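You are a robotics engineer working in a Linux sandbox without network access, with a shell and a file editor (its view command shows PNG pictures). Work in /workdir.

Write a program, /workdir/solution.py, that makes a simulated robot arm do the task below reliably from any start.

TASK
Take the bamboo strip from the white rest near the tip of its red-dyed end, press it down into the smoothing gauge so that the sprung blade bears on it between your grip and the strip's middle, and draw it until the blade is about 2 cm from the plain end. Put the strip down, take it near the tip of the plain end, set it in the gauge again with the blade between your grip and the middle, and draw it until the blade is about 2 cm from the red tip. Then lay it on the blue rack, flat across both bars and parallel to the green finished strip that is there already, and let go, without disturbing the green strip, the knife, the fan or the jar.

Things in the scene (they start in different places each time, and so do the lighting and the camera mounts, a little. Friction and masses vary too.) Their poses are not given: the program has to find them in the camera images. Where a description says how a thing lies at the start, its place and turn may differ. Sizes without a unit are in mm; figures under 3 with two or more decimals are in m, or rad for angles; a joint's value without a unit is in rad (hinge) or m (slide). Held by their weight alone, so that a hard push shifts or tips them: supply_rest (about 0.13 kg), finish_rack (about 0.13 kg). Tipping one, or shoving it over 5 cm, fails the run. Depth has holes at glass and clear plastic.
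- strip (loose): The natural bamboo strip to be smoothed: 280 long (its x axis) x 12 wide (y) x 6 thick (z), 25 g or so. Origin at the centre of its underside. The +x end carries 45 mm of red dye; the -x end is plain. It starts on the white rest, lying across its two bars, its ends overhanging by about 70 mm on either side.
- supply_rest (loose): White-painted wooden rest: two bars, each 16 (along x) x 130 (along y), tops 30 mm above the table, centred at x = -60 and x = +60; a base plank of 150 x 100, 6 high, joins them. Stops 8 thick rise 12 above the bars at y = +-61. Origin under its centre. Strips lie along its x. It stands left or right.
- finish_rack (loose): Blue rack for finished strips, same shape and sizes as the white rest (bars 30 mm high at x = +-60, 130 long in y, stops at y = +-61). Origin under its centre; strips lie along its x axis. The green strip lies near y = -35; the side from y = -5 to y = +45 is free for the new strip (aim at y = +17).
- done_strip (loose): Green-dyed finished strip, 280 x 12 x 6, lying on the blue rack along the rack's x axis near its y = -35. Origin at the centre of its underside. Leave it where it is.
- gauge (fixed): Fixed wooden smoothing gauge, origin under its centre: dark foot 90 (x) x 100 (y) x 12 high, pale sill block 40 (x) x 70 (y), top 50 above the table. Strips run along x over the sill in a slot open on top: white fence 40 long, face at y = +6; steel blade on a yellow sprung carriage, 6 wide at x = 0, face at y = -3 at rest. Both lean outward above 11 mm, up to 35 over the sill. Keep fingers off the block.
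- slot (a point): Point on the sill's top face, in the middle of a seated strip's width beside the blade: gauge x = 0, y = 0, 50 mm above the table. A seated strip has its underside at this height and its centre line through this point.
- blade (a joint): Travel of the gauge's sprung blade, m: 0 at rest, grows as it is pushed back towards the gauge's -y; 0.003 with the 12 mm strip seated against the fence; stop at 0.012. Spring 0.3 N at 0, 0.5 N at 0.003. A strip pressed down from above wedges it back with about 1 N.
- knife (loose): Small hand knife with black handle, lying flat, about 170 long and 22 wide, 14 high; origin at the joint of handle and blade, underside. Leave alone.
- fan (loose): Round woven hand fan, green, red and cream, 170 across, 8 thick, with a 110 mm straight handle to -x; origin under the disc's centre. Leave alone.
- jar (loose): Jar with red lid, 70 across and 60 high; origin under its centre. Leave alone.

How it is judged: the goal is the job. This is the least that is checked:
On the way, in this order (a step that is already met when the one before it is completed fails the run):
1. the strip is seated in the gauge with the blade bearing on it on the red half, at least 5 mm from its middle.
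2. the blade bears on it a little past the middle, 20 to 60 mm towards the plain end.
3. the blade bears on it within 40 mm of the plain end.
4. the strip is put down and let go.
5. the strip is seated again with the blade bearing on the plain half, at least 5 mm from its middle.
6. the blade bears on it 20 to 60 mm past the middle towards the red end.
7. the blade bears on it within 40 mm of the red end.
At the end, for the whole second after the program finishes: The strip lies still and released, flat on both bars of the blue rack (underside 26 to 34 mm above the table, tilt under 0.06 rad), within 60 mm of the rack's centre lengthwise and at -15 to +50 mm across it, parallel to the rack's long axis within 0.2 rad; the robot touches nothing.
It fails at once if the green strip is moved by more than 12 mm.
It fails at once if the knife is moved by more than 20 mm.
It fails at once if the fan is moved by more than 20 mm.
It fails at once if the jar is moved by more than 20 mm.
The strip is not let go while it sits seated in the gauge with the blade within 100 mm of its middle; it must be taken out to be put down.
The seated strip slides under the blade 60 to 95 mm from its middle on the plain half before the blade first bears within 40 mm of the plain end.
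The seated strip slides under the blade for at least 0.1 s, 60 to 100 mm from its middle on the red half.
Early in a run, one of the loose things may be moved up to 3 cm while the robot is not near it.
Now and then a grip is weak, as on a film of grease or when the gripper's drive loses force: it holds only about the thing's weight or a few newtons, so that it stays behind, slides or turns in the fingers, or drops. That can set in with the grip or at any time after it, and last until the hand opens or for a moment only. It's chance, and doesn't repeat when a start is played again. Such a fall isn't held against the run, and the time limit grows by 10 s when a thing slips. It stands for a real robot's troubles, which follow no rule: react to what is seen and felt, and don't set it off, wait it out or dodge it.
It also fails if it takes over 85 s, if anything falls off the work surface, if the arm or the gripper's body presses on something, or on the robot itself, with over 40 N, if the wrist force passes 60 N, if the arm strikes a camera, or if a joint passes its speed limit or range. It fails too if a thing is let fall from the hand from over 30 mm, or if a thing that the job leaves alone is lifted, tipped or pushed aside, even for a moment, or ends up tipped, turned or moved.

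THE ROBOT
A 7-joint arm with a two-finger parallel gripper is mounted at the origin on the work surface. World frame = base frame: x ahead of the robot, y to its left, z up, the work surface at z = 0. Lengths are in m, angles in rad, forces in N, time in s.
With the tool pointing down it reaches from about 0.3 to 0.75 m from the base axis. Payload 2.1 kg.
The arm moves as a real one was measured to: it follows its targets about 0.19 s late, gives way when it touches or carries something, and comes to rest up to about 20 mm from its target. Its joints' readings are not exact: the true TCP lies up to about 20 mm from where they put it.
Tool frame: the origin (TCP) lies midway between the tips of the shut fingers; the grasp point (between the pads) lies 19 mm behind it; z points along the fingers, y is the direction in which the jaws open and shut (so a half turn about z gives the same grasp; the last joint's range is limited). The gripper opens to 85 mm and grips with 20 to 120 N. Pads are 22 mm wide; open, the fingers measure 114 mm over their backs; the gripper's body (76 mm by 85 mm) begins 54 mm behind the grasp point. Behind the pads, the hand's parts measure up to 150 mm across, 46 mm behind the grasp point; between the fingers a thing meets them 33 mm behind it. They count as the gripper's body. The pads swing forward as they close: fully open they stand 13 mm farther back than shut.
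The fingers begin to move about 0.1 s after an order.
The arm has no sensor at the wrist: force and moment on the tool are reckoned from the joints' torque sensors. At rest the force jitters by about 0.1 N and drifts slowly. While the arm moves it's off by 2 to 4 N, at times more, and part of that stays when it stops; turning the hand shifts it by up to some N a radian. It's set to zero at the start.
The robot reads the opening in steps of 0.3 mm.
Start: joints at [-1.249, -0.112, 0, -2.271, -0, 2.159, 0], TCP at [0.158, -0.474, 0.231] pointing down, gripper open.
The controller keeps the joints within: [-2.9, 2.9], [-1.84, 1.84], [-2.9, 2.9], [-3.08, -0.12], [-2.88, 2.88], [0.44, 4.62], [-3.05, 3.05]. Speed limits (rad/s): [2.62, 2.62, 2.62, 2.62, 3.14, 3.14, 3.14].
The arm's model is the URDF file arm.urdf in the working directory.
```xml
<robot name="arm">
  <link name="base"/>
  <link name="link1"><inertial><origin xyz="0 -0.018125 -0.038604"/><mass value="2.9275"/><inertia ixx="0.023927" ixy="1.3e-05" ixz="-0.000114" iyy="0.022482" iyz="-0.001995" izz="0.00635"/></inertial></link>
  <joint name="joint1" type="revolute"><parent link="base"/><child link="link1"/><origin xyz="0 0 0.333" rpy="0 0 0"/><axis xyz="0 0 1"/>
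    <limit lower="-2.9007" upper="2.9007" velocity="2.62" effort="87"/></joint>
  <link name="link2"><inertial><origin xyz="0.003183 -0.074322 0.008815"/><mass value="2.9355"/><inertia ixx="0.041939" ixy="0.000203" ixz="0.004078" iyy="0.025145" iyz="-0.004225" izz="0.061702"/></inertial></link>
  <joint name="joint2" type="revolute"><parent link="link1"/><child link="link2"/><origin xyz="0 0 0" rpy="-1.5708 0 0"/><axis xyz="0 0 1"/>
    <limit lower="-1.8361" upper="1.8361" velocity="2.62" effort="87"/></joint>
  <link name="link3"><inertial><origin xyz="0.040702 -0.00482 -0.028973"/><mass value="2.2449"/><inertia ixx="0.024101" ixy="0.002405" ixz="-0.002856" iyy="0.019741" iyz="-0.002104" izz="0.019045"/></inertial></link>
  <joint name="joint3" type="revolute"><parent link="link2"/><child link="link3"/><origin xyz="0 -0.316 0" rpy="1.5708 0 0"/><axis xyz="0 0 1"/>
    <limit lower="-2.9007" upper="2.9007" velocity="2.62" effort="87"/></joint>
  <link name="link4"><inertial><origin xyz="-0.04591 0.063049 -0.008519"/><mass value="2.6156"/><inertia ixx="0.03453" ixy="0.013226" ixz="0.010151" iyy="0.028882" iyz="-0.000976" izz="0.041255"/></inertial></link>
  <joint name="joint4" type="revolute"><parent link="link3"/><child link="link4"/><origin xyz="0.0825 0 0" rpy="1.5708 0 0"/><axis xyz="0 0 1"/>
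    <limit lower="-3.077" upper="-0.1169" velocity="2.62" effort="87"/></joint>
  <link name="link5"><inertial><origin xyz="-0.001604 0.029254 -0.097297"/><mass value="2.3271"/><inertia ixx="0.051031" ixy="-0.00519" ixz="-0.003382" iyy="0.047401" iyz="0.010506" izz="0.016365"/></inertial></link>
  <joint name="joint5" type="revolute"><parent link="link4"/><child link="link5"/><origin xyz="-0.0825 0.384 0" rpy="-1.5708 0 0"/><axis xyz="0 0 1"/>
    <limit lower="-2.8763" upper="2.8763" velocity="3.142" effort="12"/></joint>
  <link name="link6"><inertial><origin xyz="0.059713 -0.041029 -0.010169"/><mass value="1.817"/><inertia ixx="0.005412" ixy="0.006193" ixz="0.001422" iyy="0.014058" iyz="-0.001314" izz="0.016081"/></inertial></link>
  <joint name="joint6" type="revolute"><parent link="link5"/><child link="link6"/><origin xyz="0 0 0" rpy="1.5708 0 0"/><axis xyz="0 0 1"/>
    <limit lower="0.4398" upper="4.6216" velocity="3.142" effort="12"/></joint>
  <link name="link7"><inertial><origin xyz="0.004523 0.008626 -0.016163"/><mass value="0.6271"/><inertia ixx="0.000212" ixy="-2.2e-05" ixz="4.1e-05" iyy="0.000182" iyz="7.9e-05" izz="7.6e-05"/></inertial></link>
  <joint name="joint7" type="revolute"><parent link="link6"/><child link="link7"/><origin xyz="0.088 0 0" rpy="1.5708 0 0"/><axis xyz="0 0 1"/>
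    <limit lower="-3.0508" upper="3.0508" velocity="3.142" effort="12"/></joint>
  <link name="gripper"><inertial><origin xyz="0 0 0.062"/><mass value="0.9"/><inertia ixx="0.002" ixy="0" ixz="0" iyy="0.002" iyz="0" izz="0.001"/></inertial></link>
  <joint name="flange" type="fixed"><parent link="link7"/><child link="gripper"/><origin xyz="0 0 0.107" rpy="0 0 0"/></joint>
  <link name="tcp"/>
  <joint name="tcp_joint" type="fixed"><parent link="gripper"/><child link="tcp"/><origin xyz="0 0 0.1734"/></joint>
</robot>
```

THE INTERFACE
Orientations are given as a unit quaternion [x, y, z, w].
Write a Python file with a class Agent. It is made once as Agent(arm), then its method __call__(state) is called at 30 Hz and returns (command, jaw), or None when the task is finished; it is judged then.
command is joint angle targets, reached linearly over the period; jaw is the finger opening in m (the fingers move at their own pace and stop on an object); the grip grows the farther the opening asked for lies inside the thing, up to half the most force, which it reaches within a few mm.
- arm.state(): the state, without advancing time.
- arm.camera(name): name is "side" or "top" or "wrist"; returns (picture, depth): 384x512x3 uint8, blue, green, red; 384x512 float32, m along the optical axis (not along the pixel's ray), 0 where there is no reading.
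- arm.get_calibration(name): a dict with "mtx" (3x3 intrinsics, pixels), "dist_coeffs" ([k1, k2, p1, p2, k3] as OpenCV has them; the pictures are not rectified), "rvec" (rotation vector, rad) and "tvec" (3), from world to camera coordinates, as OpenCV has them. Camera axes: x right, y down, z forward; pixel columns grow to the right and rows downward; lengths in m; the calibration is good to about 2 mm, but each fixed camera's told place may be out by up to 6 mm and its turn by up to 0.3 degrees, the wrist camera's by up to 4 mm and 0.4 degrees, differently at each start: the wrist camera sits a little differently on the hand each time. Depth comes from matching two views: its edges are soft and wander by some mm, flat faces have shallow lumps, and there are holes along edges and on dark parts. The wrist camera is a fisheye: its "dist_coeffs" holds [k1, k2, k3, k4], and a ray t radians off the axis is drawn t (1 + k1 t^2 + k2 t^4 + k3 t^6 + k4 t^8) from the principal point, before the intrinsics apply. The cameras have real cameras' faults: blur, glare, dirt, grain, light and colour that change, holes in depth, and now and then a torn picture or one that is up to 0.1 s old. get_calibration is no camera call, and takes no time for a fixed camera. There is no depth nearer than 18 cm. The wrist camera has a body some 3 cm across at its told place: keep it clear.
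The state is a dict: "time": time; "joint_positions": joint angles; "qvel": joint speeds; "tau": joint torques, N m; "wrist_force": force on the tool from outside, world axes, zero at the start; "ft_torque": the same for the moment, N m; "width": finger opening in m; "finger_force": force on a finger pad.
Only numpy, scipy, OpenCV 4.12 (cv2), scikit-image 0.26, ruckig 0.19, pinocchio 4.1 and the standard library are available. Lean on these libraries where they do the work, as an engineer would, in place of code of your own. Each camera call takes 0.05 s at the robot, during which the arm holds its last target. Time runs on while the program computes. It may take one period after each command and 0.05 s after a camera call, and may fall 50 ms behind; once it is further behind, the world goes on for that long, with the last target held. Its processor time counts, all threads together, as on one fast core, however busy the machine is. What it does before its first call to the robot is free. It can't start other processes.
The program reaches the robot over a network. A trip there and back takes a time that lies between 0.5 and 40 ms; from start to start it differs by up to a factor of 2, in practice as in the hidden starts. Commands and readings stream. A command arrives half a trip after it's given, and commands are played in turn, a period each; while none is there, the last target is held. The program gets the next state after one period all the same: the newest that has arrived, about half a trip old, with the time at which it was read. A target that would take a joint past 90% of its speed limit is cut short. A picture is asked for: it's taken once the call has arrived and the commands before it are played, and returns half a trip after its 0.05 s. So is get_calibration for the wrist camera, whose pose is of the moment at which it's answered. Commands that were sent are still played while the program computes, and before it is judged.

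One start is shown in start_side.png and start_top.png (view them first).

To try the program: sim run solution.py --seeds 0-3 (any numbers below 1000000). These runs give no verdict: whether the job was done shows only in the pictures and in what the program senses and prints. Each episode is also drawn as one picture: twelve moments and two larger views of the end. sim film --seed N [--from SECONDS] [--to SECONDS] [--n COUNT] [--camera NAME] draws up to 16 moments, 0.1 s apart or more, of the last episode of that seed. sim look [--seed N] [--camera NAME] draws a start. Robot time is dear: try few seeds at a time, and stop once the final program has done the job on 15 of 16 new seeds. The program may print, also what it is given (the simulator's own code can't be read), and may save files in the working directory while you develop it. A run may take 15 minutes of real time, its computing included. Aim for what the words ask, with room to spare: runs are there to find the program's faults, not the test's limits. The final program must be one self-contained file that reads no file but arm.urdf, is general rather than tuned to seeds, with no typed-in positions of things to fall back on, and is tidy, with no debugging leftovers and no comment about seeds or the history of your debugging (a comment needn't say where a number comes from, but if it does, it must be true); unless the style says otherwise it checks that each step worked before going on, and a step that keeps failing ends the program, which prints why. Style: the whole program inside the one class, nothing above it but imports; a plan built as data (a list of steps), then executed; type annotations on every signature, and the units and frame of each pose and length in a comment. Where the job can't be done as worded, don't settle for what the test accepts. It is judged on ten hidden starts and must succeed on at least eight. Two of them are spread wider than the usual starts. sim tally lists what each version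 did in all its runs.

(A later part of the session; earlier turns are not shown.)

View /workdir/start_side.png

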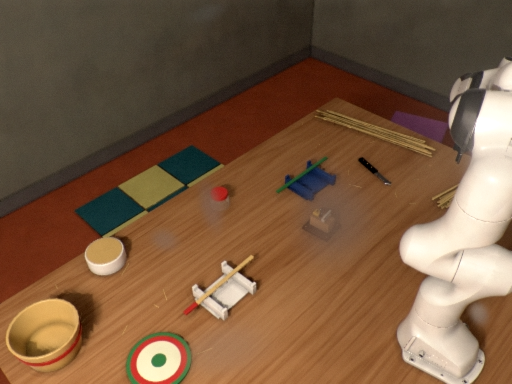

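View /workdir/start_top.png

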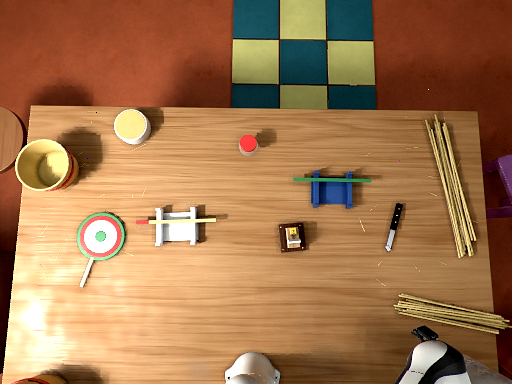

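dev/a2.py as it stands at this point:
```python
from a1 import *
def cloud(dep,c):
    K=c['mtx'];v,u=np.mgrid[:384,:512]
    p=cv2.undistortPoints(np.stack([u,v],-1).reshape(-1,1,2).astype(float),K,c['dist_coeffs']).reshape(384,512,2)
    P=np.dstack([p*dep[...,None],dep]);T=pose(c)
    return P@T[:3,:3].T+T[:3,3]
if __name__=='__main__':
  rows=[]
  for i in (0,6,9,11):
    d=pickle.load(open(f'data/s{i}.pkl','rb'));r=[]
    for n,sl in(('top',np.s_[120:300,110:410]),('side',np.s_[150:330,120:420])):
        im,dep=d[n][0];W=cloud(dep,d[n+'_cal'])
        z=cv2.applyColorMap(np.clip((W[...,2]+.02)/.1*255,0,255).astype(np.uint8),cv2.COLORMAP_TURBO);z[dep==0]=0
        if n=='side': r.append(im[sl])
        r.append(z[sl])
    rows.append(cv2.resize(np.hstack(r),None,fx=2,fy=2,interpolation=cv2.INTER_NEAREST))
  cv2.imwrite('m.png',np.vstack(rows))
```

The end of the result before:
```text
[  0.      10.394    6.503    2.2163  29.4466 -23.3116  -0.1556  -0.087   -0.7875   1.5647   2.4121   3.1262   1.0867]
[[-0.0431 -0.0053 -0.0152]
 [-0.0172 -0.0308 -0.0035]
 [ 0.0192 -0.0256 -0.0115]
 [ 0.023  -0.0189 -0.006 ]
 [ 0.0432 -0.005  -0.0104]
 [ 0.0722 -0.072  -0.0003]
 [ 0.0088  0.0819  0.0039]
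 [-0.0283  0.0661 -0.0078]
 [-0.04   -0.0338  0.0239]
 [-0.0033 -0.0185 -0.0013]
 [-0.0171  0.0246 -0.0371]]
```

```bash
cd /workdir; cat > solution.py <<'E'
"""Smooth a bamboo strip in the gauge from both ends, then lay it on the rack."""
from __future__ import annotations

from typing import Any, Generator, NamedTuple

import cv2
import numpy as np
import pinocchio as pin
from scipy.ndimage import map_coordinates
from scipy.spatial import cKDTree


class Agent:
    """Runs PLAN step by step.

    Units are m, rad, s and N throughout. "World" is the robot's base frame, "hand" the tool
    frame at the TCP; each thing has the frame that the task gives it. Poses are pin.SE3 and
    twists are (shift, turn).

    The top camera finds the things roughly. One Kalman filter then holds their poses, the
    joints' reading errors and the wrist camera's mount, and is corrected from the table's depth
    and from the edges of box models in the wrist camera's pictures.
    """

    Motion = Generator[None, None, Any]  # yields once per control period

    class Step(NamedTuple):
        action: str  # name of the method
        args: tuple
        resume: int  # index of the step to go back to when this one fails

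    class Failed(Exception):
        """A step did not work."""

    PLAN = [
        Step("survey", (), 0),
        Step("take", (+1,), 1),  # +1 is the red end, -1 the plain end
        Step("seat", (), 1),
        Step("draw", (), 1),
        Step("lift_out", (), 6),
        Step("lay", ("rest",), 6),
        Step("take", (-1,), 6),
        Step("seat", (), 6),
        Step("draw", (), 6),
        Step("lift_out", (), 10),
        Step("take", (-1,), 10),  # does nothing while the strip is still in the hand
        Step("lay", ("rack",), 10),
    ]
    TRIES = 4  # failures of one step that end the program

    # Lengths along the strip from its middle, positive towards the gripped end (m).
    HALF = 0.140
    GRIP = 0.120
    BLADE_STOPS = (0.035, -0.010, -0.065, -0.120)  # where it is seated, and checked while drawn
    # Heights of the strip's underside in the world (m).
    BAR_TOP = 0.030
    SILL_TOP = 0.050
    CARRY = 0.102
    TIP_BELOW = 0.003  # fingertips below the held strip's underside (m)
    PRESS = 0.0007  # the seated strip is aimed this far into the sill and the fence (m)
    JAW_WIDE, JAW_READY = 0.085, 0.032  # finger openings (m)
    REACH = 0.75  # comfortable distance of the TCP from the base axis (m)

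    # The arm's servo, fitted to logged motion: a spring and damper at each joint (N m/rad,
    # N m s/rad) and at the flange (N/m, N s/m, then the same in turn), and friction (N m).
    PERIOD = 1 / 30
    DELAY = 0.11  # from a command to the reading that shows it (s)
    JOINT_SPRING = np.array([40.0, 30, 50, 25, 35, 25, 10])
    JOINT_DAMPER = np.array([4.9, 7.0, 5.7, 5.8, 3.2, 2.0, 0.8])
    FLANGE_SPRING = np.repeat([400.0, 15.0], 3)
    FLANGE_DAMPER = np.repeat([37.0, 2.0], 3)
    FRICTION = np.array([0.75, 1.05, 0.78, 0.92, 0.72, 0.8, 0.43])

    # Typical colours (blue, green, red); they only set the sign and hue an edge should have.
    COLOURS = {
        "table": (115, 150, 190), "foot": (65, 70, 95), "block": (120, 175, 205),
        "white": (215, 220, 215), "blue": (170, 100, 70), "green": (110, 170, 85),
        "bamboo": (140, 210, 230), "red": (80, 80, 205), "black": (30, 30, 30),
        "brass": (100, 170, 200), "yellow": (60, 175, 215), "unknown": (1, 1, 1),
    }
    # The filter's state: 7 joint errors, a twist in its own frame for each of these, and last
    # the width by which a picture's blur swells bright things (pixels).
    TRACKED = ("camera", "gauge", "carriage", "rest", "rack", "green", "strip")
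    SLOTS = {name: slice(7 + 6 * i, 13 + 6 * i) for i, name in enumerate(TRACKED)}
    STATES = 7 + 6 * len(TRACKED) + 1

    # Height map from the top camera: world x, y of cell (0, 0) and cell size (m), and shape.
    MAP_ORIGIN, MAP_CELL, MAP_SHAPE = np.array([0.22, -0.62]), 0.004, (160, 310)

    def __init__(self, arm: Any) -> None:
        cv2.setNumThreads(1)
        self.arm = arm
        self.model = pin.buildModelFromUrdf("arm.urdf")
        self.data = self.model.createData()
        self.tcp = self.model.getFrameId("tcp")
        self.flange = self.model.getFrameId("gripper")
        self.shapes = self.build_shapes()
        self.edges = {name: self.cut_edges(boxes) for name, boxes in self.shapes.items()}

        self.parent = dict.fromkeys(self.shapes, "world")
        self.parent.update(camera="hand", left="hand", right="hand", palm="hand", carriage="gauge")
        self.pose = {name: pin.SE3.Identity() for name in self.parent}  # each in its parent's frame
        self.offset = np.zeros(7)  # true joint angles minus their readings (rad)
        self.cov = np.zeros((self.STATES, self.STATES))
        self.cov[:7, :7] = np.diag([0.005] + [0.025] * 6) ** 2
        self.loosen("camera", [0.0025] * 3 + [0.004] * 3)
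        self.clutter = np.zeros((0, 3))  # points on things that have no model (world, m)

        self.state: dict = {}
        self.seen = np.zeros(7)  # joint readings at the last picture (rad)
        self.goal = np.zeros(7)  # joint readings wanted now (rad)
        self.command = np.zeros(7)
        self.sent: list[np.ndarray] = []  # recent (time, goal) rows
        self.load = np.zeros(7)  # learned steady torque that the joints need (N m)
        self.jaw = self.JAW_WIDE
        self.end = 0  # end of the strip in the hand: +1 red, -1 plain, 0 none
        self.side = 1  # side of the gauge, along its x, on which the hand draws
        self.lost = False  # whether the strip has to be searched for
        self.job = self.execute()

    def __call__(self, state: dict) -> tuple[np.ndarray, float] | None:
        self.state = state
        try:
            next(self.job)
        except StopIteration:
            return None
        return self.command, self.jaw

    # ------------------------------------------------------------------ the plan

    def execute(self) -> Motion:
        """Work through the plan, going back after a failed step."""
        self.goal = self.seen = np.array(self.state["joint_positions"])
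        failures = [0] * len(self.PLAN)
        index = 0
        while index < len(self.PLAN):
            step = self.PLAN[index]
            try:
                yield from getattr(self, step.action)(*step.args)
                index += 1
            except self.Failed as why:
                print(f"{self.state['time']:.1f} s: step {index} ({step.action}) failed: {why}")
                failures[index] += 1
                return
        print(f"{self.state['time']:.1f} s: done")

    def survey(self) -> Motion:
        """Find all things roughly with the top camera, and read the wrist camera's lens."""
        lens = self.arm.get_calibration("wrist")
        self.set_lens(lens)
        self.pose["camera"] = self.forward(self.seen).inverse() * self.camera_pose(lens)
        self.find_things([self.arm.camera("top") for _ in range(2)],
                         self.arm.get_calibration("top"))
        self.look(())
        yield from self.hold(self.PERIOD)

    def take(self, end: int) -> Motion:
        """Grip the strip near the given end and lift it."""
        if self.end:
            return
        grip = self.frame([end * self.GRIP, 0, -self.TIP_BELOW], np.pi * (end < 0)) * self.down()
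        yield from self.travel(self.raised(self.world("strip") * grip, 0.10))
        self.loosen("rest", [0.02, 0.02, 0, 0, 0, 0.05])
        self.loosen("strip", [0.02, 0.02, 0, 0, 0, 0.05])
        self.look(("rest", "strip", "left", "right"), {"rest": 0.042, "strip": 0.042}, "strip")
        self.jaw = self.JAW_READY
        yield from self.move(self.raised(self.world("strip") * grip, 0.025))
        self.look(("rest", "strip", "left", "right"), need="strip")
        yield from self.move(self.world("strip") * grip, speed=0.08, force=12)
        self.look(("rest", "strip", "left", "right"))
        yield from self.set_jaw(0.0)
        if not 0.0095 < self.state["width"] < 0.0145:
            raise self.Failed(f"the fingers closed to {self.state['width'] * 1000:.1f} mm")
        self.attach(end)
        yield from self.lift()

    def seat(self) -> Motion:
        """Bring the strip over the slot and press it down between fence and blade."""
        self.side = self.choose_side()
        start = self.BLADE_STOPS[0]
        yield from self.travel(self.in_gauge(start, self.CARRY - self.SILL_TOP))
        self.check_grip(("gauge",), {"gauge": 0.021})
        yield from self.move(self.in_gauge(start, 0.022), speed=0.1, force=15)
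        self.check_grip(("gauge",))
        yield from self.move(self.in_gauge(start), speed=0.05, force=15)
        yield from self.confirm_seated(start)

    def draw(self) -> Motion:
        """Draw the seated strip under the blade, checking on the way that it stays seated."""
        for stop in self.BLADE_STOPS[1:]:
            yield from self.move(self.in_gauge(stop), speed=0.07, force=20)
            yield from self.confirm_seated(stop)

    def lift_out(self) -> Motion:
        """Lift the strip straight out of the slot."""
        yield from self.lift()

    def lay(self, support: str) -> Motion:
        """Lay the strip across both bars of the rest or the rack, and let go."""
        things = (support, "green") if support == "rack" else (support,)
        spot = self.choose_spot(support)
        yield from self.travel(self.holding(self.raised(self.world(support) * spot,
                                                        self.CARRY - self.BAR_TOP)))
        for name in things:
            self.loosen(name, [0.02, 0.02, 0, 0, 0, 0.05])
        self.check_grip(things, dict.fromkeys(things, 0.042))
        spot = self.choose_spot(support)
        yield from self.move(self.holding(self.raised(self.world(support) * spot, 0.022)))
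        self.check_grip(things)
        yield from self.move(self.holding(self.world(support) * spot), speed=0.06, force=12)
        yield from self.let_go()
        self.pose["strip"] = self.levelled(self.pose["strip"], self.BAR_TOP)
        self.forget("strip", [0.005, 0.005, 0.0003, 0, 0.002, 0.03])
        self.look(things + ("strip",), {"strip": 0.015}, "strip")
        lies = self.world(support).inverse() * self.world("strip")
        miss = lies.translation - spot.translation
        if abs(miss[0]) > 0.012 or abs(miss[1]) > 0.012 or abs(lies.rotation[1, 0]) > 0.1:
            raise self.Failed(f"the strip does not lie where it was put on the {support}")

    # ------------------------------------------------------------------ parts of steps

    def lift(self) -> Motion:
        """Raise the held strip to carrying height and see that it came along."""
        strip = self.levelled(self.world("strip"), self.CARRY)
        yield from self.move(self.holding(strip), force=20, settle=0.1)
        self.check_grip(())

    def let_go(self) -> Motion:
        """Open the fingers and rise clear of the strip."""
        yield from self.set_jaw(self.JAW_READY)
        self.seen = np.array(self.state["joint_positions"])
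        self.pose["strip"] = self.world("strip")
        self.parent["strip"], self.end = "world", 0
        hand = self.forward(self.goal + self.offset)
        yield from self.move(self.raised(hand, self.CARRY + 0.02 - hand.translation[2]), settle=0.3)

    def attach(self, end: int) -> None:
        """Make the strip part of the hand; the closing pads centre and align it."""
        slot = self.SLOTS["strip"]
        change = np.eye(self.STATES)
        change[slot] -= self.world("strip").inverse().action @ self.twists("hand")
        self.cov = change @ self.cov @ change.T
        held = self.world("hand").inverse() * self.world("strip")
        pinch = held.act(np.array([end * self.GRIP, 0, 0])) * [1, 0, 1]  # hand frame, m
        pitch = -np.arcsin(end * held.rotation[2, 0])
        self.pose["strip"] = (pin.SE3(pin.rpy.rpyToMatrix(0, pitch, 0), pinch) * self.down()
                              * self.frame([-self.GRIP, 0, 0], np.pi * (end < 0)))
        self.parent["strip"], self.end = "hand", end
        self.loosen_grip([0.0005, 0.0004, 0.0003, 0.01, 0.005, 0.004])

    def loosen_grip(self, sigmas: list[float]) -> None:
        """Allow for a shift and turn of the strip about the pads (hand axes; m, rad)."""
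        to_strip = (self.pose["strip"].inverse() * self.pinch()).action
        slot = self.SLOTS["strip"]
        self.cov[slot, slot] += to_strip @ np.diag(np.square(sigmas)) @ to_strip.T

    def pinch(self) -> pin.SE3:
        """Where the pads hold the strip (hand frame, m)."""
        return self.frame([0, 0, -self.TIP_BELOW - 0.003], 0)

    def check_grip(self, things: tuple, search: dict | None = None) -> None:
        """Look at the held strip and the given things; fail if the strip has slipped."""
        if self.state["width"] < 0.008:
            raise self.Failed("the strip has left the fingers")
        self.loosen_grip([0.001, 0.0001, 0.0002, 0, 0.01, 0.002])
        self.look(things + ("strip",), {**(search or {}), "strip": 0.0}, "strip")
        held = self.pose["strip"]
        droop = -self.end * held.rotation[2, 0]
        beyond = (held * np.array([self.end * self.HALF, 0, 0]))[0]  # tip past the pads' middle
        if abs(droop) > 0.12 or beyond < 0.002:
            raise self.Failed(f"the strip has slipped: it droops {droop:.2f} rad, "
                              f"its tip is {beyond * 1000:.0f} mm past the grip")

    def confirm_seated(self, stop: float) -> Motion:
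        """See that the blade bears on the seated strip at `stop` (m, along the strip)."""
        for _ in range(3):
            self.loosen("carriage", [0, 0.003, 0, 0, 0, 0])
            self.check_grip(("gauge", "carriage"))
            along, across, up = self.slot_on_strip()
            travel = -self.pose["carriage"].translation[1]
            if abs(along - stop) < 0.006 and abs(across) < 0.0015 and up < 0.0015:
                return
            yield from self.move(self.in_gauge(stop), speed=0.05, force=20)
        raise self.Failed(f"the strip is not seated: {across * 1000:.1f} mm across, "
                          f"{up * 1000:.1f} mm up, blade travel {travel * 1000:.1f} mm")

    def slot_on_strip(self) -> tuple[float, float, float]:
        """The blade's place along the strip, and the strip's gauge y and height over the sill."""
        strip = self.world("gauge").inverse() * self.world("strip")
        along = -strip.translation[0] / strip.rotation[0, 0]
        point = strip.act(np.array([along, 0, 0]))
        return self.end * along, point[1], point[2] - self.SILL_TOP

    def in_gauge(self, stop: float, above: float = 0.0) -> pin.SE3:
        """Hand pose (world) with the blade at `stop` on the strip, `above` the sill (m)."""
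        press = 0.0 if above else self.PRESS
        strip = self.frame([-self.side * stop, press, self.SILL_TOP + above - press],
                           np.pi * (self.side != self.end))
        return self.holding(self.world("gauge") * strip)

    def holding(self, strip: pin.SE3) -> pin.SE3:
        """Hand pose (world) that gives the held strip this pose (world)."""
        return strip * self.pose["strip"].inverse()

    def choose_side(self) -> int:
        """Side of the gauge to draw on: the one that needs no half turn, unless it is blocked."""
        gauge = self.world("gauge")
        side = 1 if gauge.rotation[:, 0] @ self.world("hand").rotation[:, 0] > 0 else -1
        tall = gauge.inverse().homogeneous[:3] @ np.c_[self.clutter, np.ones(len(self.clutter))].T
        blocked = (tall[2] > 0.045) & (abs(tall[1]) < 0.04) & (abs(side * tall[0] - 0.16) < 0.11)
        return -side if blocked.sum() > 5 else side

    def choose_spot(self, support: str) -> pin.SE3:
        """Strip pose on the support (its frame) with room for the fingers, and within reach."""
        base = self.world(support)
        obstacles = np.vstack([self.clutter] + [
            self.apply(self.world(name), self.edges[name][0])
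            for name in ("gauge", "rest", "rack", "green")])
        obstacles = obstacles[obstacles[:, 2] > self.BAR_TOP - 0.008]
        turned = base.rotation[:, 0] @ self.world("strip").rotation[:, 0] < 0
        aim, rows = (0.017, (0.011, 0.017, 0.023, 0.029)) if support == "rack" else (
            0.0, np.linspace(-0.03, 0.03, 7))
        ends = (self.end,) if support == "rack" else (1, -1)
        options = []
        for half_turn in (False, True):
            for x in np.linspace(-0.04, 0.04, 9):
                for y in rows:
                    spot = self.frame([x, y, self.BAR_TOP], np.pi * (turned != half_turn))
                    local = self.apply((base * spot).inverse(), obstacles)
                    room = self.gap(local[local[:, 2] > 0.003], 0, self.HALF, 0.006)
                    stretch = 0.0
                    for end in ends:
                        room = min(room, self.gap(local, end * self.GRIP, 0.013, 0.031))
                        hand = (base * spot).act(np.array([end * self.GRIP, 0, 0]))
                        stretch = max(stretch, np.hypot(*hand[:2]) - self.REACH)
                    cost = (10 * max(0.018 - room, 0) + 3 * stretch + 0.5 * abs(x)
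                            + abs(y - aim) + 0.08 * half_turn)
                    options.append((cost, len(options), spot))
        return min(options)[2]

    @staticmethod
    def gap(points: np.ndarray, x: float, half_x: float, half_y: float) -> float:
        """Least horizontal distance from the points to a rectangle centred at (x, 0) (m)."""
        out = np.abs(points[:, :2] - [x, 0]) - [half_x, half_y]
        return float(out.max(axis=1).min(initial=1.0))

    # ------------------------------------------------------------------ motion

    def travel(self, target: pin.SE3) -> Motion:
        """Move to a hand pose (world) at carrying height or above."""
        yield from self.move(target, speed=0.45, force=25, settle=0.35)

    def move(self, target: pin.SE3, speed: float = 0.2, force: float = 25.0,
             settle: float = 0.6) -> Motion:
        """Move the hand in a line to a pose (world) at a top speed (m/s), and let it settle for
        up to `settle` s. Fails if the force on the hand changes by more than `force` N."""
        start = self.forward(self.goal + self.offset)
        first, last = self.coordinates(start), self.coordinates(target)
        length = np.linalg.norm(last[:3] - first[:3])
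        turn = np.abs(self.inverse(target, self.goal + self.offset) - self.goal - self.offset).max()
        duration = max(1.875 * length / speed, 1.875 * turn / 2.0, 3.2 * np.sqrt(length), 0.3)
        u = np.linspace(0, 1, int(duration / self.PERIOD) + 2)
        path = [self.goal]
        for share in (u ** 3 * (10 - 15 * u + 6 * u ** 2))[1:]:
            now = first + share * (last - first)
            pose = pin.SE3(pin.rpy.rpyToMatrix(now[3:]), now[:3]) * self.down()
            path.append(self.inverse(pose, path[-1] + self.offset) - self.offset)
        speeds = np.gradient(path, self.PERIOD, axis=0)
        accelerations = np.gradient(speeds, self.PERIOD, axis=0)
        free = np.array(self.state["wrist_force"])
        for goal, velocity, acceleration in zip(path[1:], speeds[1:], accelerations[1:]):
            push = np.linalg.norm(self.state["wrist_force"] - free)
            if push > force:
                self.goal = np.array(self.state["joint_positions"])
                self.sent.clear()
                raise self.Failed(f"the hand met {push:.0f} N")
            self.servo(goal, velocity, acceleration)
            yield
        yield from self.hold(self.DELAY)
        for _ in range(int(settle / self.PERIOD)):
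            error = pin.log6(self.forward(self.goal).actInv(
                self.forward(self.state["joint_positions"])))
            if (np.linalg.norm(error.linear) + 0.15 * np.linalg.norm(error.angular) < 0.0015
                    and np.abs(self.state["qvel"]).max() < 0.02):
                break
            yield from self.hold(self.PERIOD)

    def hold(self, duration: float) -> Motion:
        """Keep the present goal for a time (s)."""
        for _ in range(round(duration / self.PERIOD)):
            self.servo(self.goal, np.zeros(7), np.zeros(7))
            yield

    def set_jaw(self, opening: float) -> Motion:
        """Order a finger opening (m) and wait until the fingers have stopped."""
        self.jaw = opening
        yield from self.hold(0.25)
        for _ in range(15):
            before = self.state["width"]
            yield from self.hold(0.1)
            if abs(self.state["width"] - before) < 0.0005:
                break

    def servo(self, goal: np.ndarray, velocity: np.ndarray, acceleration: np.ndarray) -> None:
        """Set the command that makes the soft, sticky arm follow the goal (rad, rad/s, rad/s^2)."""
        now = self.state["time"]
        self.goal = goal
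        self.sent = self.sent[-12:] + [np.r_[now, goal]]
        times, *columns = np.transpose(self.sent)
        due = np.array([np.interp(now - self.DELAY, times, column) for column in columns])
        error = np.clip(due - self.state["joint_positions"], -0.03, 0.03)

        jacobian = pin.computeFrameJacobian(self.model, self.data, goal, self.flange, pin.LOCAL)
        spring = np.diag(self.JOINT_SPRING) + jacobian.T * self.FLANGE_SPRING @ jacobian
        damper = np.diag(self.JOINT_DAMPER) + jacobian.T * self.FLANGE_DAMPER @ jacobian
        inertia = pin.crba(self.model, self.data, goal)
        learning = 1.8 / (1 + (np.abs(velocity).max() / 0.25) ** 2)  # 1/s
        self.load = np.clip(self.load + learning * self.PERIOD * spring @ error, -3, 3)
        torque = (inertia @ acceleration + damper @ velocity + self.load + 0.7 * spring @ error
                  + 0.8 * self.FRICTION * np.clip(velocity / 0.01 + error / 0.0035, -1, 1))
        self.command = np.clip(goal + np.linalg.solve(spring, torque),
                               self.model.lowerPositionLimit + 0.02,
                               self.model.upperPositionLimit - 0.02)

    def forward(self, joints: np.ndarray) -> pin.SE3:
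        """Hand pose (world) at these joint angles (rad)."""
        pin.forwardKinematics(self.model, self.data, joints)
        return pin.updateFramePlacement(self.model, self.data, self.tcp).copy()

    def inverse(self, target: pin.SE3, joints: np.ndarray) -> np.ndarray:
        """Joint angles (rad) for a hand pose (world), near `joints`, with joint 3 near zero."""
        elbow = 0.01 * np.eye(7)[2]
        for _ in range(40):
            error = pin.log6(self.forward(joints).actInv(target)).vector
            jacobian = pin.computeFrameJacobian(self.model, self.data, joints, self.tcp, pin.LOCAL)
            rows = np.vstack([jacobian, elbow])
            step = np.linalg.solve(rows.T @ rows + 1e-5 * np.eye(7),
                                   rows.T @ np.r_[error, -elbow @ (joints - self.offset)])
            joints = joints + step / max(1, np.abs(step).max() / 0.4)
            if np.abs(step).max() < 1e-4:
                return joints
        raise self.Failed(f"the hand cannot reach {target.translation.round(3)}")

    def coordinates(self, hand: pin.SE3) -> np.ndarray:
        """World x, y, z (m) and roll, pitch, yaw (rad) from pointing down; the yaw is the one
        within a half turn of the bearing, which keeps the last joint in range."""
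        roll, pitch, yaw = pin.rpy.matrixToRpy((hand * self.down()).rotation)
        bearing = np.arctan2(hand.translation[1], hand.translation[0])
        yaw = bearing + (yaw - bearing + np.pi) % (2 * np.pi) - np.pi
        return np.r_[hand.translation, roll, pitch, yaw]

    # ------------------------------------------------------------------ poses

    @staticmethod
    def frame(position: Any, yaw: float) -> pin.SE3:
        """Pose from a position (m) and a turn about z (rad)."""
        return pin.SE3(pin.rpy.rpyToMatrix(0, 0, float(yaw)), np.array(position, float))

    @staticmethod
    def down() -> pin.SE3:
        """Half turn about x, from a z-up frame to a hand that points down."""
        return pin.SE3(np.diag([1.0, -1.0, -1.0]), np.zeros(3))

    def raised(self, pose: pin.SE3, height: float) -> pin.SE3:
        """The pose (world) moved up by `height` (m)."""
        return self.frame([0, 0, height], 0) * pose

    def levelled(self, pose: pin.SE3, height: float) -> pin.SE3:
        """The pose (world) made level at world z = `height` (m)."""
        return self.frame([*pose.translation[:2], height],
                          np.arctan2(pose.rotation[1, 0], pose.rotation[0, 0]))

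    @staticmethod
    def apply(pose: pin.SE3, points: np.ndarray) -> np.ndarray:
        """Points (..., 3) taken from the pose's own frame to its parent's (m)."""
        return points @ pose.rotation.T + pose.translation

    @staticmethod
    def camera_pose(calibration: dict) -> pin.SE3:
        """A camera's told pose (world)."""
        return pin.SE3(cv2.Rodrigues(np.array(calibration["rvec"], float))[0],
                       np.array(calibration["tvec"], float).ravel()).inverse()

    def world(self, name: str) -> pin.SE3:
        """Best estimate of a thing's pose (world) at the last picture."""
        if name == "world":
            return pin.SE3.Identity()
        if name == "hand":
            return self.forward(self.seen + self.offset)
        return self.world(self.parent[name]) * self.pose[name]

    # ------------------------------------------------------------------ the filter

    def twists(self, name: str) -> np.ndarray:
        """The thing's twist (world) per unit of each of the filter's states."""
        rows = np.zeros((6, self.STATES))
        if name == "hand":
            rows[:, :7] = pin.computeFrameJacobian(self.model, self.data, self.seen + self.offset,
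                                                   self.tcp, pin.WORLD)
        elif name != "world":
            rows = self.twists(self.parent[name])
            if name in self.SLOTS:
                rows[:, self.SLOTS[name]] = self.world(name).action
        return rows

    def loosen(self, name: str, sigmas: list[float]) -> None:
        """Add doubt to a thing's pose (its own frame; m, rad)."""
        self.cov[self.SLOTS[name], self.SLOTS[name]] += np.diag(np.square(sigmas))

    def forget(self, name: str, sigmas: list[float]) -> None:
        """Replace the doubt about a thing's pose (its own frame; m, rad)."""
        self.cov[self.SLOTS[name]] = self.cov[:, self.SLOTS[name]] = 0
        self.loosen(name, sigmas)

    def correct(self, rows: np.ndarray, misses: np.ndarray, moved: np.ndarray) -> np.ndarray:
        """One step of an iterated Kalman update from whitened measurements. `moved` sums the
        steps taken and is kept up to date. Returns the covariance after the update."""
        gain = np.linalg.inv(np.eye(self.STATES) + self.cov @ rows.T @ rows)
        step = gain @ (self.cov @ rows.T @ misses - moved)
        moved += step
        self.offset = self.offset + step[:7]
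        for name, slot in self.SLOTS.items():
            self.pose[name] = self.pose[name] * pin.exp6(step[slot])
        cov = gain @ self.cov
        return (cov + cov.T) / 2

    def look(self, names: tuple, search: dict | None = None, need: str = "") -> None:
        """Correct the filter from a wrist picture of the named things. Those in `search` are
        first searched for within a range (m). Fails unless they and `need` are well seen."""
        for _ in range(3):
            before = dict(self.pose), self.offset, self.cov.copy()
            picture, depth = self.arm.camera("wrist")
            state = self.arm.state()
            self.seen = np.array(state["joint_positions"])
            self.place_fingers(state["width"])
            shares = self.digest(picture, depth, names, search or {})
            unseen = [name for name in names
                      if (name == need or name in (search or {})) and shares[name] < 0.4]
            if not unseen:
                return
            self.pose, self.offset, self.cov = before
        raise self.Failed(f"the {unseen[0]} is not seen where it should be")

    def digest(self, picture: np.ndarray, depth: np.ndarray, names: tuple,
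               search: dict) -> dict[str, float]:
        """Correct the filter from one picture. Returns the share of each thing's edges found."""
        self.cov[:7, :7] += np.eye(7) * 0.0004 ** 2
        self.cov[-1] = self.cov[:, -1] = 0
        self.cov[-1, -1] = 0.3 ** 2
        self.fit_table(depth)
        if not names:
            return {}
        image = cv2.GaussianBlur(picture.astype(np.float32), (0, 0), 0.6)
        for name, reach in search.items():
            self.search(image, name, reach)
        moved = np.zeros(self.STATES)
        for reach in (4.0, 2.0):  # pixels
            edges = [self.measure_edges(image, name, reach) for name in names]
            rows, misses, sigmas = (np.concatenate(part) for part in zip(*edges))
            misses = misses + rows[:, :-1] @ moved[:-1]
            for scale in (reach / 2, reach / 3, reach / 4):
                left = misses - rows @ moved
                weights = 1 / (sigmas * (1 + (left / scale) ** 2))
                cov = self.correct(rows * weights[:, None], left * weights, moved)
        self.cov = cov
        found = (np.abs(misses - rows @ moved) < 1.0) & np.isfinite(sigmas)
        parts = np.split(found, np.cumsum([len(edge[1]) for edge in edges])[:-1])
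        return {name: part.sum() / max(len(part), 6) for name, part in zip(names, parts)}

    def fit_table(self, depth: np.ndarray) -> None:
        """Correct the filter so that the table in a wrist depth picture lies at world z = 0."""
        camera = self.world("camera")
        local = (self.rays[::4, ::4] * depth[::4, ::4, None]).reshape(-1, 3)
        points = self.apply(camera, local[local[:, 2] > 0]) - [*camera.translation[:2], 0]
        points = points[(np.abs(points[:, 2]) < 0.05) & (np.hypot(*points.T[:2]) < 0.35)]
        design = np.c_[points[:, :2], np.ones(len(points))]
        flat = np.ones(len(points), bool)
        for tolerance in (0.012, 0.006, 0.003, 0.0025, 0.0025):
            plane = np.linalg.lstsq(design[flat], points[flat, 2], rcond=None)[0]
            flat = np.abs(design @ plane - points[:, 2]) < tolerance
        if flat.sum() < max(150, 0.5 * len(points)):
            return
        sample = design[flat][::flat.sum() // 30]
        local = self.apply(camera.inverse(),
                           np.c_[sample[:, :2] + camera.translation[:2], sample @ plane])
        moved, sigma = np.zeros(self.STATES), 0.0015
        for _ in range(2):
            points = self.apply(self.world("camera"), local)
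            up = np.tile([0, 0, 1.0], (len(points), 1))
            rows = np.c_[up, np.cross(points, up)] @ self.twists("camera")
            cov = self.correct(rows / sigma, -points[:, 2] / sigma, moved)
        self.cov = cov

    # ------------------------------------------------------------------ models and their edges

    def build_shapes(self) -> dict[str, list[tuple[pin.SE3, np.ndarray, int]]]:
        """Each thing as boxes: pose in the thing's frame, half sizes (m) and colour number."""
        def rack(colour: str) -> list[tuple]:
            return ([(colour, 0, 0, 3, 150, 100, 6, 0)]
                    + [(colour, x, 0, 15, 16, 130, 30, 0) for x in (-60, 60)]
                    + [(colour, x, y, 36, 16, 8, 12, 0) for x in (-60, 60) for y in (-61, 61)])

        # Colour, centre and size in the thing's frame (mm), and turn about its x (rad).
        boxes = {
            "table": [("table", 500, 0, -50, 3000, 3000, 100, 0)],
            "gauge": [("foot", 0, 0, 6, 90, 100, 12, 0), ("block", 0, 0, 31, 40, 70, 38, 0),
                      ("white", 0, 11, 55.5, 40, 10, 11, 0),
                      ("white", 0, 13.2, 72, 40, 4, 26, -0.42)]
            + [("brass", x, y, 12.5, 7, 7, 1, 0) for x in (-36, 36) for y in (-41, 41)],
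            "carriage": [("yellow", 0, -22, 56, 22, 22, 12, 0),
                         ("unknown", 0, -7, 56, 12, 8, 12, 0),
                         ("unknown", 0, -9, 73, 7, 3, 26, 0.42)],
            "rest": rack("white"),
            "rack": rack("blue"),
            "green": [("green", 0, 0, 3, 280, 12, 6, 0)],
            "strip": [("bamboo", -22.5, 0, 3, 235, 12, 6, 0), ("red", 117.5, 0, 3, 45, 12, 6, 0)],
            "left": [("black", 0, 3.5, -19, 22, 7, 38, 0), ("unknown", 0, 22, -30, 26, 30, 52, 0)],
            "right": [("black", 0, -3.5, -19, 22, 7, 38, 0),
                      ("unknown", 0, -22, -30, 26, 30, 52, 0)],
            "palm": [("unknown", 0, 0, -100, 60, 150, 120, 0)],
        }
        return {name: [(pin.SE3(pin.rpy.rpyToMatrix(float(box[7]), 0, 0), np.array(box[1:4]) / 1e3),
                        np.array(box[4:7]) / 2e3, list(self.COLOURS).index(box[0]))
                       for box in parts] for name, parts in boxes.items()}

    @staticmethod
    def cut_edges(boxes: list[tuple[pin.SE3, np.ndarray, int]]) -> tuple[np.ndarray, ...]:
        """Cut the boxes' edges into short pieces. Returns their middles and half-length vectors
        (thing's frame, m), the normals of the two faces at each, and their colour numbers."""
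        pieces = []
        for pose, half, colour in boxes:
            for axis in range(3):
                along, a, b = np.roll(pose.rotation.T, -axis, axis=0)
                length, reach_a, reach_b = np.roll(half, -axis)
                count = max(1, round(length / 0.006))
                for u in (np.arange(count) + 0.5) / count * 2 - 1:
                    for i, j in ((1, 1), (1, -1), (-1, 1), (-1, -1)):
                        middle = (pose.translation + u * length * along
                                  + i * reach_a * a + j * reach_b * b)
                        pieces.append((middle, along * length / count, i * a, j * b, colour))
        return tuple(np.array(column) for column in zip(*pieces))

    def place_fingers(self, width: float) -> None:
        """Put the pads at this opening (m); they swing back on their links as they open."""
        link, shut = 0.057, -0.1  # length (m) and angle when shut (rad) that give 13 mm at 85 mm
        back = link * (np.cos(shut) - np.sqrt(1 - (width / 2 / link + np.sin(shut)) ** 2))
        self.pose["left"] = self.frame([0, width / 2, -back], 0)
        self.pose["right"] = self.frame([0, -width / 2, -back], 0)

    def cast(self, origin: np.ndarray, directions: np.ndarray) -> tuple[np.ndarray, np.ndarray]:
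        """Colour number and distance (in direction lengths) of what rays (world) meet first."""
        rays = directions.reshape(-1, 3).T.astype(np.float32)
        poses, halves, colours = zip(*[
            ((place * pose).inverse(), half, colour) for name, boxes in self.shapes.items()
            for place in [self.world(name)] for pose, half, colour in boxes])
        starts = np.array([pose.act(origin) for pose in poses], np.float32)[..., None]
        slopes = 1 / (np.array([pose.rotation for pose in poses], np.float32) @ rays + 1e-12)
        spans = np.abs(np.array(halves, np.float32)[..., None] * slopes)
        near, far = (-starts * slopes - spans).max(axis=1), (-starts * slopes + spans).min(axis=1)
        near[(near > far) | (near < 0)] = np.inf
        shape = directions.shape[:-1]
        return np.array(colours)[near.argmin(axis=0)].reshape(shape), near.min(axis=0).reshape(shape)

    def outline(self, name: str) -> tuple[np.ndarray, ...]:
        """The pieces of a thing's outline that the wrist camera should see: middles and
        half-length vectors (world, m), outward unit normals in the picture, and the direction in
        which the colour should change going outward."""
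        pose, camera = self.world(name), self.world("camera")
        middles, halves, a, b, colours = self.edges[name]
        view = middles - pose.actInv(camera.translation)
        keep = ((view * a).sum(axis=1) < 0) != ((view * b).sum(axis=1) < 0)
        view, halves, outward = (v[keep] @ pose.rotation.T for v in (view, halves, a + b))
        colours = colours[keep]
        aside = np.cross(view, halves)
        aside *= (np.sign((aside * outward).sum(axis=1)) * np.linalg.norm(view, axis=1)
                  / np.linalg.norm(aside, axis=1) / self.focal[0])[:, None]  # one pixel outward
        probes = [view + u * halves + v * aside for v in (-1.2, 1.8) for u in (-0.6, 0.6)]
        met, distance = self.cast(camera.translation, np.array(probes + [view]))
        middles = view + camera.translation
        pixels = self.project(middles, camera)
        tangents = self.project(middles + halves, camera) - pixels
        lengths = np.linalg.norm(tangents, axis=1)
        normals = tangents[:, ::-1] * [1, -1] / np.maximum(lengths, 1e-9)[:, None]
        normals *= np.sign(((self.project(middles + aside, camera) - pixels)
                            * normals).sum(axis=1))[:, None]
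        unknown = len(self.COLOURS) - 1
        keep = ((met[0] == colours) & (met[1] == colours) & (met[2] == met[3])
                & (met[2] != colours) & (met[2] != unknown) & (colours != unknown)
                & (distance[4] > 0.99) & (lengths > 1.2)
                & (np.abs(pixels - self.centre) < [200, 180]).all(axis=1))
        palette = np.log(list(self.COLOURS.values()))
        change = palette[met[2][keep]] - palette[colours[keep]]
        change -= 0.5 * change.mean(axis=1, keepdims=True)  # hue is steadier than brightness
        change /= np.linalg.norm(change, axis=1, keepdims=True)
        return middles[keep], halves[keep], normals[keep], change

    def measure_edges(self, image: np.ndarray, name: str, reach: float) -> tuple[np.ndarray, ...]:
        """Find a thing's outline within `reach` pixels of where it should be. Returns each
        piece's motion per filter state, its miss and that miss's deviation (pixels)."""
        middles, halves, normals, change = self.outline(name)
        if not len(middles):
            return np.zeros((0, self.STATES)), np.zeros(0), np.zeros(0)
        camera = self.world("camera")
        steps = np.arange(-reach - 1, reach + 1.01, 0.5)
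        line = self.project(middles[:, None] + np.linspace(-0.6, 0.6, 5)[:, None] * halves[:, None],
                            camera)
        grid = line[:, :, None] + steps[:, None] * normals[:, None, None]
        profiles = cv2.remap(image, grid.reshape(len(grid), -1, 2).astype(np.float32), None,
                             cv2.INTER_LINEAR).reshape(*grid.shape[:3], 3).mean(axis=1)
        profiles /= profiles.mean(axis=1, keepdims=True) + 10
        slopes = ((profiles[:, 2:] - profiles[:, :-2]) * change[:, None]).sum(axis=2)
        inner, steps = slopes[:, 1:-1], steps[2:-2]
        peaks = np.where((inner >= slopes[:, :-2]) & (inner > slopes[:, 2:]), inner, 0)
        best = (peaks * np.exp(-0.5 * (steps / (0.7 * reach)) ** 2)).argmax(axis=1)
        each = np.arange(len(best))
        low, top, high = (slopes[each, best + k] for k in range(3))
        strength = peaks[each, best]
        misses = steps[best] + np.clip(0.25 * (high - low) / (2 * top - low - high + 1e-9), -1, 1)
        sigmas = np.where(strength > 0.02, np.hypot(0.4, 0.02 / np.maximum(strength, 1e-3)), np.inf)

        nudged = self.project(middles[:, None] + 1e-4 * np.eye(3), camera) - line[:, 2:3]
        pull = (nudged * normals[:, None]).sum(axis=2) / 1e-4  # pixels per m of world shift
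        rows = np.c_[pull, np.cross(middles, pull)] @ (self.twists(name) - self.twists("camera"))
        rows[:, -1] = -np.sign(change.sum(axis=1))
        return rows, misses, sigmas

    def search(self, image: np.ndarray, name: str, reach: float) -> None:
        """Move a thing to the pose nearby at which its outline best fits the picture: shifted by
        up to `reach` (m) and turned on its support or, in the hand, slid and pivoted."""
        pose, camera = self.world(name), self.world("camera")
        middles, halves, normals, change = self.outline(name)
        if not len(middles):
            return
        weights = np.ones(len(middles))
        if name in ("strip", "green"):
            weights[np.abs(halves @ pose.rotation[:, 0]) < 0.002] = 4  # the few edges across it
        if self.parent[name] == "hand":
            pivot = self.world("hand") * self.pinch()
            turns = [[0, a, 0] for a in np.r_[np.arange(-0.1, 0.2, 0.01), np.arange(0.2, 0.7, 0.02)]]
            shifts = np.array([[x, 0, 0] for x in np.arange(-0.024, 0.0121, 0.002)])
        else:
            pivot = pose
            turns = [[0, 0, a] for a in np.linspace(-1, 1, 9) * (0.24 if name == "gauge" else 0.08)]
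            span = np.arange(-reach, reach + 1e-6, 0.003)
            shifts = np.array([[x, y, 0] for x in span for y in span])
        smooth = cv2.GaussianBlur(image, (0, 0), 0.9)
        level = cv2.blur(smooth, (7, 7)) + 10
        slopes = [cv2.Sobel(smooth, -1, *order, scale=1 / 8) / level for order in ((1, 0), (0, 1))]
        local = self.apply(pivot.inverse(), middles)
        scores = []
        for turn in turns:
            points = (local + shifts[:, None]) @ pin.exp3(np.array(turn, float)).T
            pixels = self.project(points, pivot.inverse() * camera).astype(np.float32)
            rise = sum(np.einsum("knc,nc->kn", cv2.remap(slope, pixels, None, cv2.INTER_LINEAR),
                                 change * normals[:, [k]]) for k, slope in enumerate(slopes))
            scores.append(np.tanh(rise / 0.08) @ weights / weights.sum())
        scores = np.array(scores)
        if self.parent[name] == "hand":
            scores -= 0.02 * np.tanh(np.hypot(np.array(turns)[:, [1]] / 0.03, shifts[:, 0] / 0.004))
        i, j = np.unravel_index(scores.argmax(), scores.shape)
        shift = pin.SE3(pin.exp3(np.array(turns[i], float)), np.zeros(3)) * self.frame(shifts[j], 0)
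        self.pose[name] = self.pose[name] * pose.inverse() * pivot * shift * pivot.inverse() * pose

    def set_lens(self, calibration: dict) -> None:
        """Take the wrist camera's fisheye lens, and tabulate each pixel's ray at unit depth."""
        matrix = np.array(calibration["mtx"])
        self.focal, self.centre = np.diag(matrix)[:2], matrix[:2, 2]
        self.fisheye = np.r_[np.ravel(calibration["dist_coeffs"])[::-1], 1]
        flat = (np.dstack(np.meshgrid(np.arange(512), np.arange(384))) - self.centre) / self.focal
        radius = np.linalg.norm(flat, axis=2) + 1e-9
        angles = np.linspace(0, 1.3, 300)
        angle = np.interp(radius, angles * np.polyval(self.fisheye, angles ** 2), angles)
        self.rays = np.dstack([flat * (np.tan(angle) / radius)[..., None], np.ones_like(radius)])
        self.rays[angle > 1.15] = 0

    def project(self, points: np.ndarray, camera: pin.SE3) -> np.ndarray:
        """Wrist picture pixels of points (..., 3) given in the same frame as the camera pose."""
        local = (points - camera.translation) @ camera.rotation
        radius = np.sqrt(local[..., 0] ** 2 + local[..., 1] ** 2) + 1e-12
        angle = np.arctan2(radius, local[..., 2])
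        scale = angle * np.polyval(self.fisheye, angle * angle) / radius
        return local[..., :2] * scale[..., None] * self.focal + self.centre

    # ------------------------------------------------------------------ the top camera

    def find_things(self, shots: list[tuple[np.ndarray, np.ndarray]], calibration: dict) -> None:
        """Set the things' poses by matching their shapes in a height map and their colours."""
        height, colour = self.height_map(shots, calibration)

        def hue(pose: pin.SE3, x: float, y: float, size_x: float, size_y: float) -> np.ndarray:
            """Log of the mean blue, green and red over a rectangle in a thing's frame (m)."""
            cells = self.cells(pose, self.stencil([(x, y, size_x, size_y, 1)])[0])
            return np.log([map_coordinates(colour[..., k], cells, order=1).mean() + 5
                           for k in range(3)])

        # Stencils: centre x, y and size x, y of rectangles in the thing's frame (m), and weight.
        pair = (-1, 1)
        bars = ([(s * 0.06, 0, 0.014, 0.13, 0.5) for s in pair]
                + [(s * x, 0, 0.012, 0.13, -0.2) for s in pair for x in (0.038, 0.082)]
                + [(s * 0.06, t * 0.075, 0.014, 0.015, -0.05) for s in pair for t in pair])
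        strip = ([(0, 0, 0.28, 0.009, 1)] + [(0, s * 0.018, 0.28, 0.009, -0.4) for s in pair]
                 + [(s * 0.152, 0, 0.024, 0.009, -0.1) for s in pair])
        block = ([(0, 0, 0.04, 0.07, 1)] + [(s * 0.036, 0, 0.018, 0.1, -0.3) for s in pair]
                 + [(0, s * 0.05, 0.05, 0.015, -0.2) for s in pair])
        half_turn = self.frame([0, 0, 0], np.pi)
        low = np.clip(height / 0.03, 0, 1) * (cv2.dilate(height, np.ones((3, 3))) < 0.052)
        strips = self.match(low, strip, 2, 0.45)
        racks = self.match(low, bars, 4, 0.0)

        greenness = [hue(pose, 0, 0, 0.2, 0.006) @ [0, 1, -1] for pose in strips]
        bamboo, green = (strips[k] for k in np.argsort(greenness))
        if (hue(bamboo, 0.118, 0, 0.03, 0.006) - hue(bamboo, -0.118, 0, 0.03, 0.006)) @ [0, -1, 1] < 0:
            bamboo = bamboo * half_turn
        rest, rack = (min(racks, key=lambda pose: np.linalg.norm(pose.translation - on.translation))
                      for on in (bamboo, green))
        if rack.actInv(green.translation)[1] > 0:
            rack = rack * half_turn
        if rest.rotation[:, 0] @ bamboo.rotation[:, 0] < 0:
            rest = rest * half_turn
        for on, under in ((bamboo, rest), (green, rack)):
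            if np.linalg.norm(on.translation - under.translation) > 0.08:
                raise self.Failed("the top camera shows a strip that is not on its bars")

        tall = np.clip(height / 0.055, 0, 1) * (cv2.dilate(height, np.ones((11, 11))) < 0.11)
        gauge = min(self.match(tall, block, 4, 0.0), key=lambda pose: self.gauge_doubt(pose, hue))
        if (hue(gauge, 0, 0.012, 0.024, 0.012) - hue(gauge, 0, -0.02, 0.016, 0.016)) @ [1, 0, -1] < 0:
            gauge = gauge * half_turn

        self.pose.update(gauge=gauge, rest=rest, rack=rack, green=self.raised(green, self.BAR_TOP),
                         strip=self.raised(bamboo, self.BAR_TOP))
        self.forget("gauge", [0.012, 0.012, 0.0002, 0, 0, 0.15])
        for name in ("rest", "rack", "green", "strip"):
            self.forget(name, [0.012, 0.012, 0.0002, 0, 0.001, 0.05])
        points = np.c_[np.argwhere(height > 0.022) * self.MAP_CELL + self.MAP_ORIGIN,
                       height[height > 0.022]]
        self.clutter = points[self.distance_to_models(points, self.TRACKED[1:]) > 0.03]

    def gauge_doubt(self, pose: pin.SE3, hue: Any) -> float:
        """Low for the gauge, whose foot is dark beside its block, unlike a jar's surroundings."""
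        foot = hue(pose, 0.033, 0, 0.012, 0.06) + hue(pose, -0.033, 0, 0.012, 0.06)
        return float(foot[1] / 2 - hue(pose, 0, 0, 0.03, 0.06)[1])

    def distance_to_models(self, points: np.ndarray, names: tuple) -> np.ndarray:
        """Distance (m) from points (world) to the nearest box of the named things."""
        return np.min([np.linalg.norm(np.maximum(
            np.abs(self.apply((self.world(name) * pose).inverse(), points)) - half, 0), axis=1)
            for name in names for pose, half, _ in self.shapes[name]], axis=0)

    def height_map(self, shots: list[tuple[np.ndarray, np.ndarray]],
                   calibration: dict) -> tuple[np.ndarray, np.ndarray]:
        """Height over the table (m) and colour, on a world grid at the height of the strips."""
        camera, matrix = self.camera_pose(calibration), np.array(calibration["mtx"])
        distortion = np.array(calibration["dist_coeffs"], float)
        depths = np.array([depth for _, depth in shots])
        count = (depths > 0).sum(axis=0).astype(np.float32)
        around = cv2.blur(depths.sum(axis=0), (5, 5)) / np.maximum(cv2.blur(count, (5, 5)), 1e-3)
        depth = np.where(count > 0, depths.sum(axis=0) / np.maximum(count, 1), around)

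        grid = np.indices(self.MAP_SHAPE).reshape(2, -1).T * self.MAP_CELL + self.MAP_ORIGIN
        local = self.apply(camera.inverse(), np.c_[grid, np.full(len(grid), self.BAR_TOP + 0.003)])
        pixels = cv2.projectPoints(local, np.zeros(3), np.zeros(3), matrix, distortion)[0]
        pixels = pixels.reshape(*self.MAP_SHAPE, 2).astype(np.float32)
        seen = cv2.remap(depth, pixels, None, cv2.INTER_LINEAR).ravel()
        points = self.apply(camera, local * (seen / local[:, 2])[:, None])
        design = np.c_[points[:, :2], np.ones(len(points))]
        flat = np.abs(points[:, 2]) < 0.03
        for tolerance in (0.01, 0.006, 0.005):
            plane = np.linalg.lstsq(design[flat], points[flat, 2], rcond=None)[0]
            flat = np.abs(design @ plane - points[:, 2]) < tolerance
        height = np.where(seen > 0, points[:, 2] - design @ plane, 0)
        picture = np.mean([picture for picture, _ in shots], axis=0, dtype=np.float32)
        return (height.reshape(self.MAP_SHAPE).astype(np.float32),
                cv2.remap(picture, pixels, None, cv2.INTER_LINEAR))

    @staticmethod
    def stencil(rectangles: list[tuple]) -> tuple[np.ndarray, np.ndarray]:
        """Points (m) that fill weighted rectangles, and each point's weight."""
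        points, weights = [], []
        for x, y, size_x, size_y, weight in rectangles:
            xs, ys = (np.arange(0, size - 0.001, 0.003) for size in (size_x, size_y))
            points += [(x + u, y + v, 0) for u in xs - xs.mean() for v in ys - ys.mean()]
            weights += [weight / (len(xs) * len(ys))] * (len(xs) * len(ys))
        return np.array(points), np.array(weights)

    def cells(self, pose: pin.SE3, points: np.ndarray) -> np.ndarray:
        """Map rows and columns of points in a thing's frame (m)."""
        return ((self.apply(pose, points)[:, :2] - self.MAP_ORIGIN) / self.MAP_CELL).T

    def match(self, field: np.ndarray, rectangles: list[tuple], count: int,
              least: float) -> list[pin.SE3]:
        """The best separate poses (world, up to a half turn) of a stencil on a map."""
        points, weights = self.stencil(rectangles)
        field = field.astype(np.float32)
        radius = int(np.linalg.norm(points, axis=1).max() / self.MAP_CELL) + 2
        yaws = np.linspace(0, np.pi, radius + 8, endpoint=False)
        scores = []
        for yaw in yaws:
            kernel = np.zeros((2 * radius + 1,) * 2, np.float32)
            cells = np.rint(self.cells(self.frame([*self.MAP_ORIGIN, 0], yaw), points)).astype(int)
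            np.add.at(kernel, tuple(cells + radius), weights)
            scores.append(cv2.filter2D(field, -1, kernel, borderType=cv2.BORDER_CONSTANT))
        best, turn = np.max(scores, axis=0), np.argmax(scores, axis=0)
        centres = np.indices(self.MAP_SHAPE).reshape(2, -1).T * self.MAP_CELL + self.MAP_ORIGIN
        centres = np.c_[centres, np.zeros(len(centres))]
        extent = np.abs(points).max(axis=0) + 0.01
        poses = []
        for _ in range(count):
            k = best.argmax()
            if best.flat[k] < least:
                raise self.Failed("the top camera does not show all the things")
            poses.append(self.frame(centres[k], yaws[turn.flat[k]]))
            best.flat[(np.abs(self.apply(poses[-1].inverse(), centres)) < extent).all(axis=1)] = -1
        return poses
E
cat > dev/t1.py <<'E'
import sys;sys.path.insert(0,'.');sys.path.insert(0,'dev')
import time,pickle,numpy as np,cv2,pinocchio as pin
from solution import Agent
np.set_printoptions(precision=3,suppress=True,linewidth=170)
def P(T):return np.r_[T.translation,pin.rpy.matrixToRpy(T.rotation)[2]]
if __name__=='__main__':
  for i in range(12):
    d=pickle.load(open(f'data/s{i}.pkl','rb'));A=Agent(None);t=time.process_time()
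    A.find_things(d['top'][:2],d['top_cal'])
    print(i,'%.2f'%(time.process_time()-t),*[P(A.pose[n]) for n in('gauge','rest','strip','rack','green')],len(A.clutter))
E
OMP_NUM_THREADS=1 python3 dev/t1.py
```

```text
0 2.75 [0.836 0.452 0.    0.121] [ 0.58  -0.132  0.     1.658] [ 0.572 -0.144  0.03   1.634] [0.608 0.216 0.    1.396] [0.648 0.216 0.03  1.382] 494
1 2.80 [ 0.836  0.484  0.    -0.121] [ 0.6   -0.284  0.     1.396] [ 0.608 -0.28   0.03   1.382] [0.684 0.196 0.    1.571] [0.72  0.2   0.03  1.571] 544
2 3.02 [0.836 0.456 0.    0.121] [ 0.632 -0.076  0.     1.484] [ 0.636 -0.068  0.03   1.634] [0.512 0.228 0.    1.484] [0.548 0.232 0.03  1.445] 476
3 2.56 [0.832 0.448 0.    0.121] [ 0.676 -0.252  0.     1.484] [ 0.664 -0.256  0.03   1.445] [0.576 0.224 0.    1.571] [0.612 0.228 0.03  1.571] 455
4 2.79 [ 0.836  0.408  0.    -2.9  ] [ 0.616 -0.236  0.     1.396] [ 0.592 -0.224  0.03   1.508] [0.668 0.056 0.    1.571] [0.704 0.06  0.03  1.571] 564
5 3.01 [0.832 0.432 0.    0.121] [0.544 0.08  0.    1.309] [0.528 0.096 0.03  1.319] [ 0.592 -0.208  0.     1.484] [ 0.624 -0.216  0.03   1.445] 523
6 3.06 [ 0.836  0.488  0.    -0.242] [0.568 0.236 0.    1.658] [0.548 0.248 0.03  1.571] [ 0.64  -0.256  0.     1.658] [ 0.672 -0.256  0.03   1.696] 568
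7 3.37 [ 0.436 -0.04   0.     1.45 ] [ 0.54  -0.224  0.     1.658] [ 0.536 -0.224  0.03   1.759] [0.6   0.264 0.    1.484] [0.636 0.264 0.03  1.508] 658
8 3.19 [ 0.424 -0.024  0.     1.692] [0.536 0.132 0.    1.484] [0.52  0.128 0.03  1.445] [ 0.708 -0.116  0.     1.484] [ 0.74  -0.12   0.03   1.508] 514
9 3.11 [0.84  0.456 0.    0.   ] [0.564 0.16  0.    1.745] [0.536 0.164 0.03  1.696] [ 0.664 -0.272  0.     1.396] [ 0.704 -0.276  0.03   1.382] 473
10 3.23 [0.832 0.46  0.    0.   ] [ 0.644 -0.068  0.     1.658] [ 0.624 -0.068  0.03   1.634] [0.664 0.172 0.    1.484] [0.704 0.176 0.03  1.508] 465
11 3.11 [0.836 0.404 0.    0.242] [0.516 0.28  0.    1.484] [0.536 0.28  0.03  1.571] [ 0.584 -0.28   0.     1.571] [ 0.616 -0.28   0.03   1.571] 628
```

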